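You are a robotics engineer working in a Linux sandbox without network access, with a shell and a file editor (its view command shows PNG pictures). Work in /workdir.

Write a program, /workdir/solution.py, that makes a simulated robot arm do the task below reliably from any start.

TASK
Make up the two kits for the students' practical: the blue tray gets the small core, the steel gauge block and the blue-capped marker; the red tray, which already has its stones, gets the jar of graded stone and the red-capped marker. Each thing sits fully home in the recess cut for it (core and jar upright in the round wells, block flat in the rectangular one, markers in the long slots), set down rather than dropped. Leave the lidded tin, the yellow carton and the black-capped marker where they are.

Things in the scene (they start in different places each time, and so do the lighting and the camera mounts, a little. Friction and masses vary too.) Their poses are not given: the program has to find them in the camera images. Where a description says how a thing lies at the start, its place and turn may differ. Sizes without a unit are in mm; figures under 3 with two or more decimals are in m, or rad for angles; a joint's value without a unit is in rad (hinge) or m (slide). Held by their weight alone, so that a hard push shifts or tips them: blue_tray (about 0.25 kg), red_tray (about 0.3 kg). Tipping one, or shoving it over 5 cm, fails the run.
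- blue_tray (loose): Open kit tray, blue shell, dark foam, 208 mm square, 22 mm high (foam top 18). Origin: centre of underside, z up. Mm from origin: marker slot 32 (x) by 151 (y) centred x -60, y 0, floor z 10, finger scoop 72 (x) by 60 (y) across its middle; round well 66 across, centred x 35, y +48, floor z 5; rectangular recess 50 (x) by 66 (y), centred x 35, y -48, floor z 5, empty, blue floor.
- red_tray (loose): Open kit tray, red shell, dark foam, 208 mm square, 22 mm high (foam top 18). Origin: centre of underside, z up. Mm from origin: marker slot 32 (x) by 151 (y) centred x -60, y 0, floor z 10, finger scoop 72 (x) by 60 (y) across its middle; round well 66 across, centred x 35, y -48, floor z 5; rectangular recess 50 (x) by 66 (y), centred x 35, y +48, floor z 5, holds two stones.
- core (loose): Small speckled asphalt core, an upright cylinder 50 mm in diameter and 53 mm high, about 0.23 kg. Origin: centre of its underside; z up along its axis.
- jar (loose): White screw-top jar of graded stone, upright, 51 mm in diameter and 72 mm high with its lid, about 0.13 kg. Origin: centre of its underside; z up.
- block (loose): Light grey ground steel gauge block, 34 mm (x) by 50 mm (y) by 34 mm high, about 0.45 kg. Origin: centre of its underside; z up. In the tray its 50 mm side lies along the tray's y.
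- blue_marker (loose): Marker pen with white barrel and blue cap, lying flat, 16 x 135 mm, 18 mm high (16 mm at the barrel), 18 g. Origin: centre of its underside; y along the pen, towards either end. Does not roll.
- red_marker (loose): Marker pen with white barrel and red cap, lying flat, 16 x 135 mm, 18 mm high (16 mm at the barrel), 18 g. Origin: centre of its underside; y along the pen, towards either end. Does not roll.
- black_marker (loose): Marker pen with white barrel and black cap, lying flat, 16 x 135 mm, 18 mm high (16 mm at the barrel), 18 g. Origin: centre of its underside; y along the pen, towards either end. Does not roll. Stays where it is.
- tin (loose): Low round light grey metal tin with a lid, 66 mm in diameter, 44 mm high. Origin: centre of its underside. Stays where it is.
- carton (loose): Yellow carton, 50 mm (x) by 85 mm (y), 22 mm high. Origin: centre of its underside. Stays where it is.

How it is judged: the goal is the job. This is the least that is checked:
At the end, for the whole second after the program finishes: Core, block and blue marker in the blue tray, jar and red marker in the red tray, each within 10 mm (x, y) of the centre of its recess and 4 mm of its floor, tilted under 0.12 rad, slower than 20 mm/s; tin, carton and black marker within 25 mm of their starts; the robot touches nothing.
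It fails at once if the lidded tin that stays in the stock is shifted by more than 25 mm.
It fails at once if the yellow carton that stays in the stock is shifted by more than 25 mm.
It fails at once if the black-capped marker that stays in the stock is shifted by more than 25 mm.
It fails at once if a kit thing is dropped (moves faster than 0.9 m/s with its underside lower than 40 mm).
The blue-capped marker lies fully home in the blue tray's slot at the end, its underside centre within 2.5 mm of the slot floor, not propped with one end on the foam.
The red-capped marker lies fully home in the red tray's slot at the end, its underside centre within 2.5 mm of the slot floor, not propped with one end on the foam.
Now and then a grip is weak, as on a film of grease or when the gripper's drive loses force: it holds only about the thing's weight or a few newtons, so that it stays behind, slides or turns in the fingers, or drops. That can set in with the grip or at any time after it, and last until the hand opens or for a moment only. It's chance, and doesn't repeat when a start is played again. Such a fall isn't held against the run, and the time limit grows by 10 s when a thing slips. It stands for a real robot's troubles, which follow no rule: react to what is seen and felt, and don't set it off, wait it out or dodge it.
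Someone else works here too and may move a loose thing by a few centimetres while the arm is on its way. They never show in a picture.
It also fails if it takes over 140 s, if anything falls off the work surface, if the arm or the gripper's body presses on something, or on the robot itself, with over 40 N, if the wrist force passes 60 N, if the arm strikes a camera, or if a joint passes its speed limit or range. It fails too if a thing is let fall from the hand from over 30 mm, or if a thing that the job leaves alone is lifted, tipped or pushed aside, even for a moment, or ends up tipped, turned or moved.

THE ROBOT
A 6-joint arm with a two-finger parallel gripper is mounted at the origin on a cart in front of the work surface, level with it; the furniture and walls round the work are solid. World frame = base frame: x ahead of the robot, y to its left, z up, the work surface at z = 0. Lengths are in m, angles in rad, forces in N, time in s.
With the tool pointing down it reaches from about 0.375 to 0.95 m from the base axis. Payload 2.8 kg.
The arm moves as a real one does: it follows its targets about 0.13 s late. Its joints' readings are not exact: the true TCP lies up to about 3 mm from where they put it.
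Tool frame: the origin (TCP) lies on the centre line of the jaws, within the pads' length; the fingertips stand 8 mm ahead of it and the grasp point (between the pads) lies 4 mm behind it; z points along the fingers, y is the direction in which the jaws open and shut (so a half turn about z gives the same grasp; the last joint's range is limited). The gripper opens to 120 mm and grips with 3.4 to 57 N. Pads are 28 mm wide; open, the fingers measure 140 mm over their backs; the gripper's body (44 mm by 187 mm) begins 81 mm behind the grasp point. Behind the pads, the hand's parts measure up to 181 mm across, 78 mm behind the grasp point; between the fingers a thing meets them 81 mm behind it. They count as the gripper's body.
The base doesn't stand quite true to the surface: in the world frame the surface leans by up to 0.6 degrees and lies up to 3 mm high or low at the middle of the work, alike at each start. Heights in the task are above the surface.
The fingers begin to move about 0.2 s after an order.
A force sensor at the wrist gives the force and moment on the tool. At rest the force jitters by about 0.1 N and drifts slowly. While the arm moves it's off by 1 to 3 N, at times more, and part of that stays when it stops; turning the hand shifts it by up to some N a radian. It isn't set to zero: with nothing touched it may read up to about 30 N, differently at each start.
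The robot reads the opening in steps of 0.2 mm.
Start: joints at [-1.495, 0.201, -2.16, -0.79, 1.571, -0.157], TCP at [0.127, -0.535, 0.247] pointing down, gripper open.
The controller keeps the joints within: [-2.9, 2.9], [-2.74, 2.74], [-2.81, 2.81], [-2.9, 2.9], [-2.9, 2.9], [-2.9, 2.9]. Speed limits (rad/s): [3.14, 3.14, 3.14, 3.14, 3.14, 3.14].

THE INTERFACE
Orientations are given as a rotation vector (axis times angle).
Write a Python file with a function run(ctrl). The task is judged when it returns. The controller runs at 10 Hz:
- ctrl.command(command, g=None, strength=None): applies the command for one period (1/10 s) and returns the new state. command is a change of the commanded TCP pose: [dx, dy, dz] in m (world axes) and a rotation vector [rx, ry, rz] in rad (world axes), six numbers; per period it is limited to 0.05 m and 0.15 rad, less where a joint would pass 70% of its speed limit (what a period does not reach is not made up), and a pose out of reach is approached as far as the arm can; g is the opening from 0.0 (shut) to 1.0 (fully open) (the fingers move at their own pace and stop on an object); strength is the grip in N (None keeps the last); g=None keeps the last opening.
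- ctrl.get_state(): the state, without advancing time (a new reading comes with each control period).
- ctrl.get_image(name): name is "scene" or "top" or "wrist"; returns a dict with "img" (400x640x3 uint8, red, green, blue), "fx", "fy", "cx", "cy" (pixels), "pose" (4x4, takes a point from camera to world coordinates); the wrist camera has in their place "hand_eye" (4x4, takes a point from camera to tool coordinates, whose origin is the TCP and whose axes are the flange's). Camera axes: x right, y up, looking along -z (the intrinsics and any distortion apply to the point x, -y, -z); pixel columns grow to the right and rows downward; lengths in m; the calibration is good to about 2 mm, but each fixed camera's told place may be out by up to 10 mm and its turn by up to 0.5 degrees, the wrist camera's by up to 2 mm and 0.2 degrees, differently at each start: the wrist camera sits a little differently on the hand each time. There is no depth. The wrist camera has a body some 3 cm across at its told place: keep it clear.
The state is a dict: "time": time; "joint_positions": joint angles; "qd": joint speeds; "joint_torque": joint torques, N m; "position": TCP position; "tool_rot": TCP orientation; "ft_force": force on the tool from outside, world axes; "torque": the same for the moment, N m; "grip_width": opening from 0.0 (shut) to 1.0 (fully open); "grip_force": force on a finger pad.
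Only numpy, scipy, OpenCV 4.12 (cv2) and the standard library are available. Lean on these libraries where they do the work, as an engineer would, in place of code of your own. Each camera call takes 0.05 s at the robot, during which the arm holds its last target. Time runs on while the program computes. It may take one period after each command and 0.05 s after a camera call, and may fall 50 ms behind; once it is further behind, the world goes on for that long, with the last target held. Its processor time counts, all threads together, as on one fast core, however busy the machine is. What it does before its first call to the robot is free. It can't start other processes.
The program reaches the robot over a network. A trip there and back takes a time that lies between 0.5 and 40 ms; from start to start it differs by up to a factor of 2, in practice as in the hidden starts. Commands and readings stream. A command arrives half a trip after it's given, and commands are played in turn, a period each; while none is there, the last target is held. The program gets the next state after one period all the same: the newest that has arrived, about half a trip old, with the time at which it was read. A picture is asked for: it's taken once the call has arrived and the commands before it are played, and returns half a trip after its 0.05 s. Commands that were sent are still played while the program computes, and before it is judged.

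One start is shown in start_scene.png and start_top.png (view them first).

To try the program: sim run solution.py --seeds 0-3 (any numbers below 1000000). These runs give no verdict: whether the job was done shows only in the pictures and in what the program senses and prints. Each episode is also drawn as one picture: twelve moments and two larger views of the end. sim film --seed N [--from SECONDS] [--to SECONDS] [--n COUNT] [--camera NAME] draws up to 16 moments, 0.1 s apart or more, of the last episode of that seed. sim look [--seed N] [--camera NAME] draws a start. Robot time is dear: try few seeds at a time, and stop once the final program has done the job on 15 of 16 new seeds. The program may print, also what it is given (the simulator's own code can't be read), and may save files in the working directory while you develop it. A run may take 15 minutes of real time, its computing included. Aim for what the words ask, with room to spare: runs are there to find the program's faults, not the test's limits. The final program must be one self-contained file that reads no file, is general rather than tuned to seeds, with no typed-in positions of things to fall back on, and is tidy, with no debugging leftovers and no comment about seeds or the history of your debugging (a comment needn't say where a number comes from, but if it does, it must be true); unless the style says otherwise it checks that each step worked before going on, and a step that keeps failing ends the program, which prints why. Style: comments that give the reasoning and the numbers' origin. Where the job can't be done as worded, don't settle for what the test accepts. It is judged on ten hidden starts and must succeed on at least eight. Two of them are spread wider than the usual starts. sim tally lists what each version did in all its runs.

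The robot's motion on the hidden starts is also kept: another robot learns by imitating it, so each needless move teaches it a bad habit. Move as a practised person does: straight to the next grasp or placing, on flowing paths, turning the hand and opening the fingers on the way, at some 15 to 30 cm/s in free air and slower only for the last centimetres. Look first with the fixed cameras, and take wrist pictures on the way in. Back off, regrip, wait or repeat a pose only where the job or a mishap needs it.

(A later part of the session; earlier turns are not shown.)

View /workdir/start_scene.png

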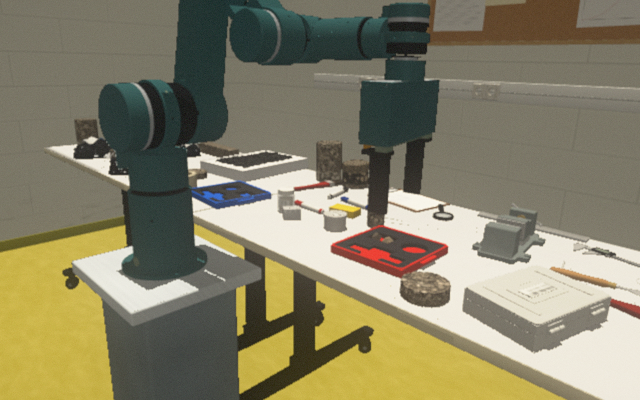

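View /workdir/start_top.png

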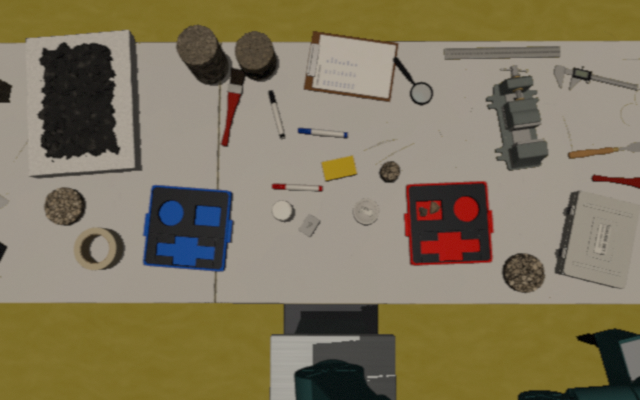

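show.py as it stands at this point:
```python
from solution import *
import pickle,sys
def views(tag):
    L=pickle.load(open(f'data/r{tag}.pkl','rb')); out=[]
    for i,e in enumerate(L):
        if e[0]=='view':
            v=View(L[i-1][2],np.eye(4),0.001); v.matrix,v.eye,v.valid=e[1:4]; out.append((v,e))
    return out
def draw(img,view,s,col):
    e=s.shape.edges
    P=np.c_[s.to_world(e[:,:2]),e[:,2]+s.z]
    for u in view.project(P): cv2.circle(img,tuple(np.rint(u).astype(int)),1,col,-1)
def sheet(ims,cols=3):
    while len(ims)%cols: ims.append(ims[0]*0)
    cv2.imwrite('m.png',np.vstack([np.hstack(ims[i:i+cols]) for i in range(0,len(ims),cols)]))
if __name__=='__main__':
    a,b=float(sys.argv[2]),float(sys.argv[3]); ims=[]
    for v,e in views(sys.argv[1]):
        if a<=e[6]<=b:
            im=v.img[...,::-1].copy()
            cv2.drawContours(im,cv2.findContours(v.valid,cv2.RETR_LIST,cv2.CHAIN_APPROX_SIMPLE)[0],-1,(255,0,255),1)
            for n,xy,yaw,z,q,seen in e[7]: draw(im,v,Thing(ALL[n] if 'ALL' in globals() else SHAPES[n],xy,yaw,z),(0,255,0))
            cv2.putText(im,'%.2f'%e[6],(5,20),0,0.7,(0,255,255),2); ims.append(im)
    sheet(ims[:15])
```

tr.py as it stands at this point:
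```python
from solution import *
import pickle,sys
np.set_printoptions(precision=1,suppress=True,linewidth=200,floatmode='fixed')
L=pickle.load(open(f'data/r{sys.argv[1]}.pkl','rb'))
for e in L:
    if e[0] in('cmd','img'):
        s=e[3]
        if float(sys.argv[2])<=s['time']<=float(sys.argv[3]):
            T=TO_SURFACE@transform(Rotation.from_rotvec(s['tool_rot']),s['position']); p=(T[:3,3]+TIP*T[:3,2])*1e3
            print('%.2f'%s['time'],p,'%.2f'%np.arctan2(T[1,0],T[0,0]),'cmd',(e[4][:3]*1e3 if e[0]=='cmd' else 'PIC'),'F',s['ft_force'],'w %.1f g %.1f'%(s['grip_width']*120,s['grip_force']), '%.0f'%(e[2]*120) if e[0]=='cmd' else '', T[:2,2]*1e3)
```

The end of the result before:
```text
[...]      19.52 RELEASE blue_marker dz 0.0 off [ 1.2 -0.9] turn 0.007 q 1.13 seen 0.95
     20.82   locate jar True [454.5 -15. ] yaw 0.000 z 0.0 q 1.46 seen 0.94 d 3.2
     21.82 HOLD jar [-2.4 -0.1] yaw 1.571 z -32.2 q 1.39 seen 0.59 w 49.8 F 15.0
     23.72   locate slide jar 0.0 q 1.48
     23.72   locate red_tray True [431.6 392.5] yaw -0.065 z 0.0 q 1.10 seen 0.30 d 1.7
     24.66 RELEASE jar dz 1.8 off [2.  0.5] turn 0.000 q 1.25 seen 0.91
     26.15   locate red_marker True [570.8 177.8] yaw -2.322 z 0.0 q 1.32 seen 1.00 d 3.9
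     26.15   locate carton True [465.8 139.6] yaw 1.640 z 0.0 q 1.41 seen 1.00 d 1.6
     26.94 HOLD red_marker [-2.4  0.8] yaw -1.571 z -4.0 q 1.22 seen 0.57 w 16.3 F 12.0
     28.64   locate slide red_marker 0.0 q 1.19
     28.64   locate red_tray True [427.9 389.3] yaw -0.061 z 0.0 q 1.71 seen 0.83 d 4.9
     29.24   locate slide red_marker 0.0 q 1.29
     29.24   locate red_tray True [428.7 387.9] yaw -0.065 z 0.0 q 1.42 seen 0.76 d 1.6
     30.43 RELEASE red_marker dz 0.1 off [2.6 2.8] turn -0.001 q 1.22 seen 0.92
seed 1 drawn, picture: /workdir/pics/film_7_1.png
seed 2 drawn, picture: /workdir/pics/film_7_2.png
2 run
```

View /workdir/pics/film_7_1.png

```bash
cd /workdir; python3 show.py 218941504 4 19; cp m.png m0.png;  python3 show.py 218939048 11 31; python3 tr.py 218941504 4.2 7.4;  python3 tr.py 218941504 28.9 30
```

View /workdir/m0.png

View /workdir/m.png

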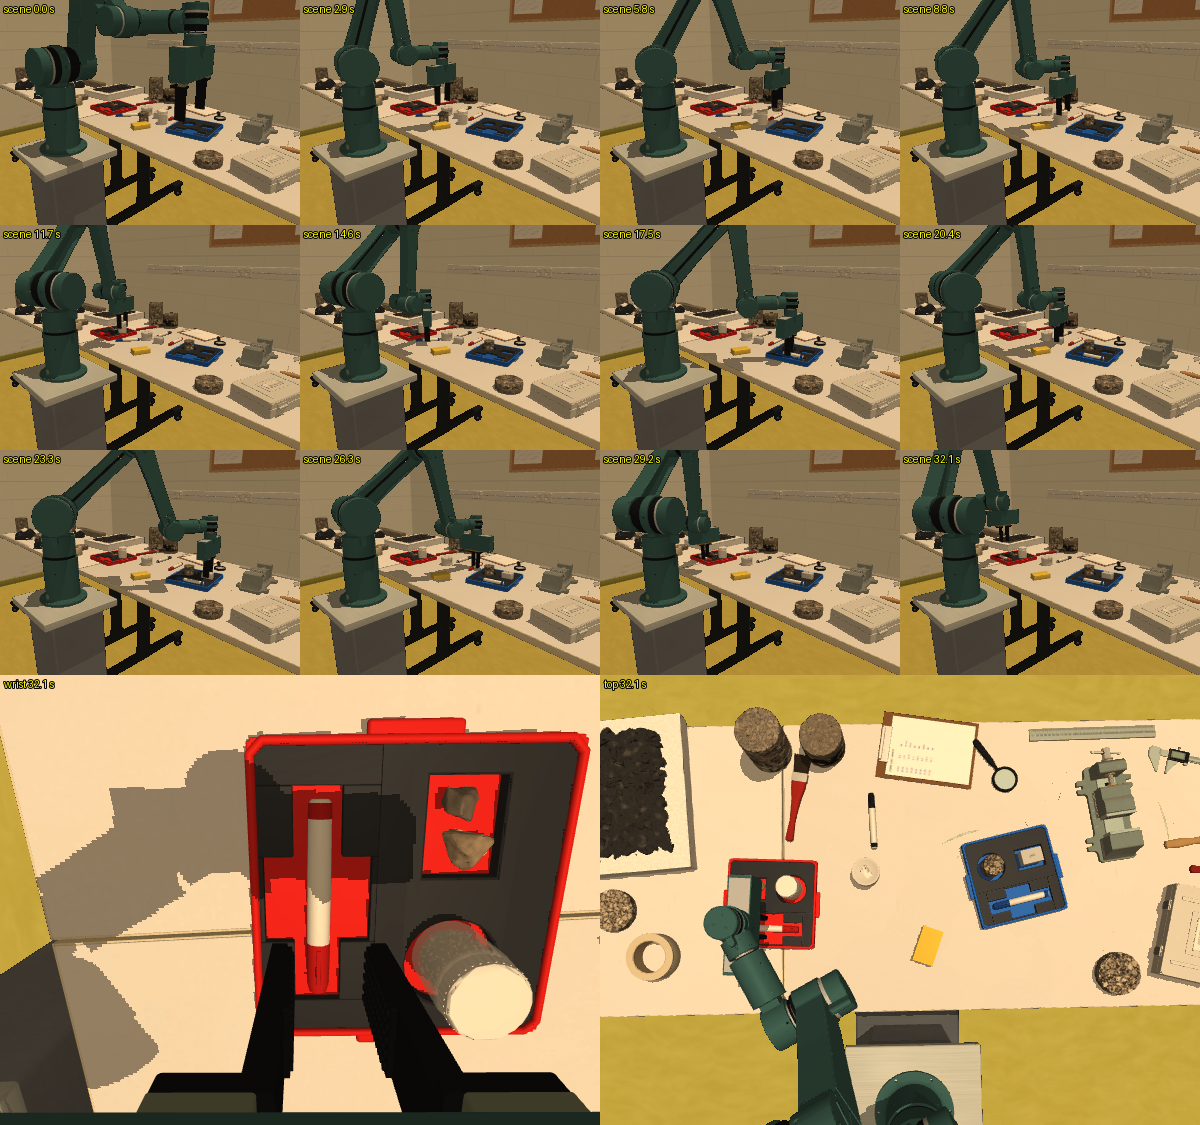

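```text
4.23 [459.1  19.6  21.7] -1.34 cmd [459.2  19.3  22.0] F [ 0.9 -4.9 -2.0] w 62.3 g 0.0 0 [-0.6  0.1]
4.33 [459.2  19.4  21.7] -1.34 cmd [459.2  19.3  22.0] F [ 0.8 -4.4 -3.0] w 49.8 g 18.0 0 [-0.3 -0.0]
4.42 [459.1  19.4  21.7] -1.34 cmd PIC F [ 0.8 -4.2 -2.8] w 49.8 g 18.0  [-0.3  0.4]
4.52 [459.1  19.2  21.7] -1.34 cmd [459.2  19.3  22.6] F [ 0.9 -4.6 -4.6] w 49.8 g 18.0 0 [-0.1 -0.0]
4.62 [459.2  19.2  21.7] -1.34 cmd [459.2  19.3  27.2] F [ 0.7 -4.6 -4.5] w 49.8 g 18.0 0 [-0.1  0.1]
4.72 [459.2  19.0  22.7] -1.34 cmd [459.2  19.3  38.0] F [ 0.4 -4.6 -6.1] w 49.8 g 18.0 0 [-0.5  0.0]
4.82 [461.7  18.6  31.2] -1.34 cmd [459.6  18.5  54.4] F [ 1.5 -4.5 -5.4] w 49.8 g 18.0 0 [ 2.8 -0.4]
4.92 [462.0  18.4  44.8] -1.34 cmd [462.8  12.3  72.8] F [ 0.3 -3.8 -5.8] w 49.8 g 18.0 0 [ 2.8 -0.0]
5.02 [464.1  14.6  61.9] -1.34 cmd [470.3  -2.3  91.3] F [ 0.8 -4.4 -4.1] w 49.8 g 18.0 0 [ 3.2 -0.1]
5.12 [465.0   5.1  78.4] -1.34 cmd [481.6 -24.2 107.6] F [-1.0 -3.7 -5.3] w 49.8 g 18.0 0 [-3.9  0.9]
5.22 [474.3 -12.6  95.7] -1.34 cmd [494.4 -49.0 118.5] F [ 0.4 -3.6 -4.6] w 49.8 g 18.0 0 [-2.4  0.2]
5.32 [486.7 -35.4 109.7] -1.34 cmd [507.3 -73.9 122.6] F [-0.2 -4.9 -3.6] w 49.8 g 18.0 0 [ 0.2 -0.9]
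5.42 [499.5 -59.8 117.6] -1.34 cmd [520.1 -98.7 118.8] F [ 0.6 -5.0 -5.0] w 49.8 g 18.0 0 [ 1.1 -1.4]
5.52 [513.5 -84.9 121.7] -1.34 cmd [ 532.9 -123.6  108.6] F [ 0.7 -4.2 -1.8] w 49.8 g 18.0 0 [ 7.6 -3.6]
5.60 [ 524.6 -106.1  117.8] -1.34 cmd PIC F [ 1.5 -4.6 -4.8] w 49.8 g 18.0  [ 9.0 -5.1]
5.70 [ 530.4 -120.8  110.8] -1.34 cmd [ 545.7 -148.6   94.3] F [-0.7 -4.5 -4.8] w 49.8 g 18.0 0 [ 3.4 -3.1]
5.80 [ 538.7 -136.4  101.8] -1.34 cmd [ 557.1 -171.0   80.9] F [ 0.6 -4.6 -4.4] w 49.8 g 18.0 0 [ 0.7 -2.3]
5.90 [ 549.0 -157.5   88.0] -1.34 cmd [ 564.7 -185.7   64.6] F [ 0.5 -4.3 -4.6] w 49.8 g 18.0 0 [-3.9 -0.3]
5.98 [ 556.5 -173.2   75.3] -1.34 cmd PIC F [ 0.3 -6.4 -5.0] w 49.8 g 18.0  [-5.8  0.3]
6.08 [ 559.3 -182.5   63.9] -1.34 cmd [ 568.5 -191.8   49.2] F [ 0.0 -5.4 -5.4] w 49.8 g 18.0 0 [-10.5   2.2]
6.18 [ 565.6 -188.3   56.8] -1.34 cmd [ 569.5 -192.5   39.0] F [ 1.7 -5.3 -3.2] w 49.8 g 18.0 0 [-1.7 -1.7]
6.28 [ 566.5 -190.6   44.0] -1.34 cmd [ 569.5 -192.5   34.1] F [ 1.0 -4.6 -5.7] w 49.8 g 18.0 0 [-5.7  0.7]
6.38 [ 567.2 -191.5   36.1] -1.34 cmd [ 569.5 -192.5   33.0] F [ 0.5 -4.7 -5.5] w 49.8 g 18.0 0 [-5.7  0.5]
6.48 [ 568.3 -191.9   33.2] -1.34 cmd [ 569.5 -192.5   32.4] F [ 1.1 -4.7 -5.2] w 49.8 g 18.0 0 [-3.1  0.3]
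6.58 [ 569.2 -192.4   32.7] -1.34 cmd [ 569.5 -192.5   31.8] F [ 0.9 -4.7 -4.5] w 49.8 g 18.0 0 [-0.7 -0.6]
6.68 [ 569.5 -192.5   32.1] -1.34 cmd [ 569.5 -192.5   31.2] F [ 0.8 -4.7 -4.8] w 49.8 g 18.0 0 [ 0.1 -0.6]
6.78 [ 569.5 -192.6   31.3] -1.34 cmd [ 569.5 -192.5   30.6] F [ 0.8 -4.6 -4.7] w 49.8 g 18.0 0 [ 0.1 -0.4]
6.88 [ 569.5 -192.6   30.6] -1.34 cmd [ 569.5 -192.5   30.0] F [ 1.0 -4.3 -4.7] w 49.8 g 18.0 0 [ 0.1 -0.3]
6.98 [ 569.4 -192.6   29.9] -1.34 cmd [ 569.5 -192.5   30.0] F [ 1.0 -4.6 -4.8] w 49.8 g 18.0 64 [-0.0 -0.1]
7.08 [ 569.4 -192.6   29.5] -1.34 cmd [ 569.5 -192.5   30.0] F [ 1.1 -4.7 -4.3] w 49.8 g 18.0 64 [-0.2  0.0]
7.18 [ 570.3 -193.1   30.4] -1.34 cmd [ 569.5 -192.5   30.0] F [ 0.6 -4.7 -1.9] w 58.2 g 0.0 64 [ 2.6 -1.4]
7.27 [ 570.4 -193.1   30.3] -1.34 cmd PIC F [ 0.8 -4.9 -2.2] w 62.9 g 0.0  [ 2.6 -1.4]
7.37 [ 570.6 -193.2   30.5] -1.34 cmd [ 569.5 -192.5   30.6] F [ 0.7 -4.8 -1.5] w 63.7 g 0.0 73 [ 3.2 -1.7]
28.98 [430.1 329.7  15.3] 1.51 cmd [430.3 330.4  13.5] F [ 0.7 -3.9 -2.2] w 16.3 g 12.0 0 [-0.7 -0.6]
29.07 [430.5 330.0  14.2] 1.51 cmd [430.3 330.4  12.9] F [ 0.7 -4.1 -1.9] w 16.3 g 12.0 0 [0.6 0.1]
29.18 [430.7 330.2  13.6] 1.51 cmd [430.3 330.4  12.3] F [ 0.0 -4.2 -0.6] w 16.3 g 12.0 0 [1.2 0.4]
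29.27 [430.8 330.4  12.9] 1.51 cmd [430.3 330.4  11.7] F [ 0.5 -3.9 -0.7] w 16.3 g 12.0 0 [1.5 0.6]
29.38 [430.8 330.4  12.1] 1.51 cmd [430.3 330.4  11.1] F [ 0.7 -3.6 -0.5] w 16.3 g 12.0 0 [1.4 0.5]
29.48 [430.7 330.3  11.4] 1.51 cmd [430.3 330.4  11.1] F [ 0.8 -3.8 -0.8] w 16.3 g 12.0 30 [1.2 0.3]
29.57 [430.5 330.2  10.9] 1.51 cmd [430.3 330.4  11.1] F [ 1.2 -3.9 -0.4] w 16.3 g 12.0 30 [ 0.6 -0.0]
29.68 [430.0 330.1  10.4] 1.51 cmd [430.3 330.4  11.1] F [ 0.6 -4.2 -2.3] w 24.7 g 0.0 30 [-0.7 -0.5]
29.76 [430.2 330.1  10.6] 1.51 cmd PIC F [ 0.7 -4.2 -1.9] w 29.4 g 0.0  [-0.1 -0.3]
29.86 [430.1 330.1  10.5] 1.51 cmd [430.3 330.4  11.7] F [ 0.8 -4.1 -1.7] w 30.2 g 0.0 30 [-0.5 -0.5]
29.96 [430.1 330.1  10.5] 1.51 cmd [430.3 330.4  16.7] F [ 0.7 -4.1 -2.0] w 30.2 g 0.0 30 [-0.5 -0.5]
```

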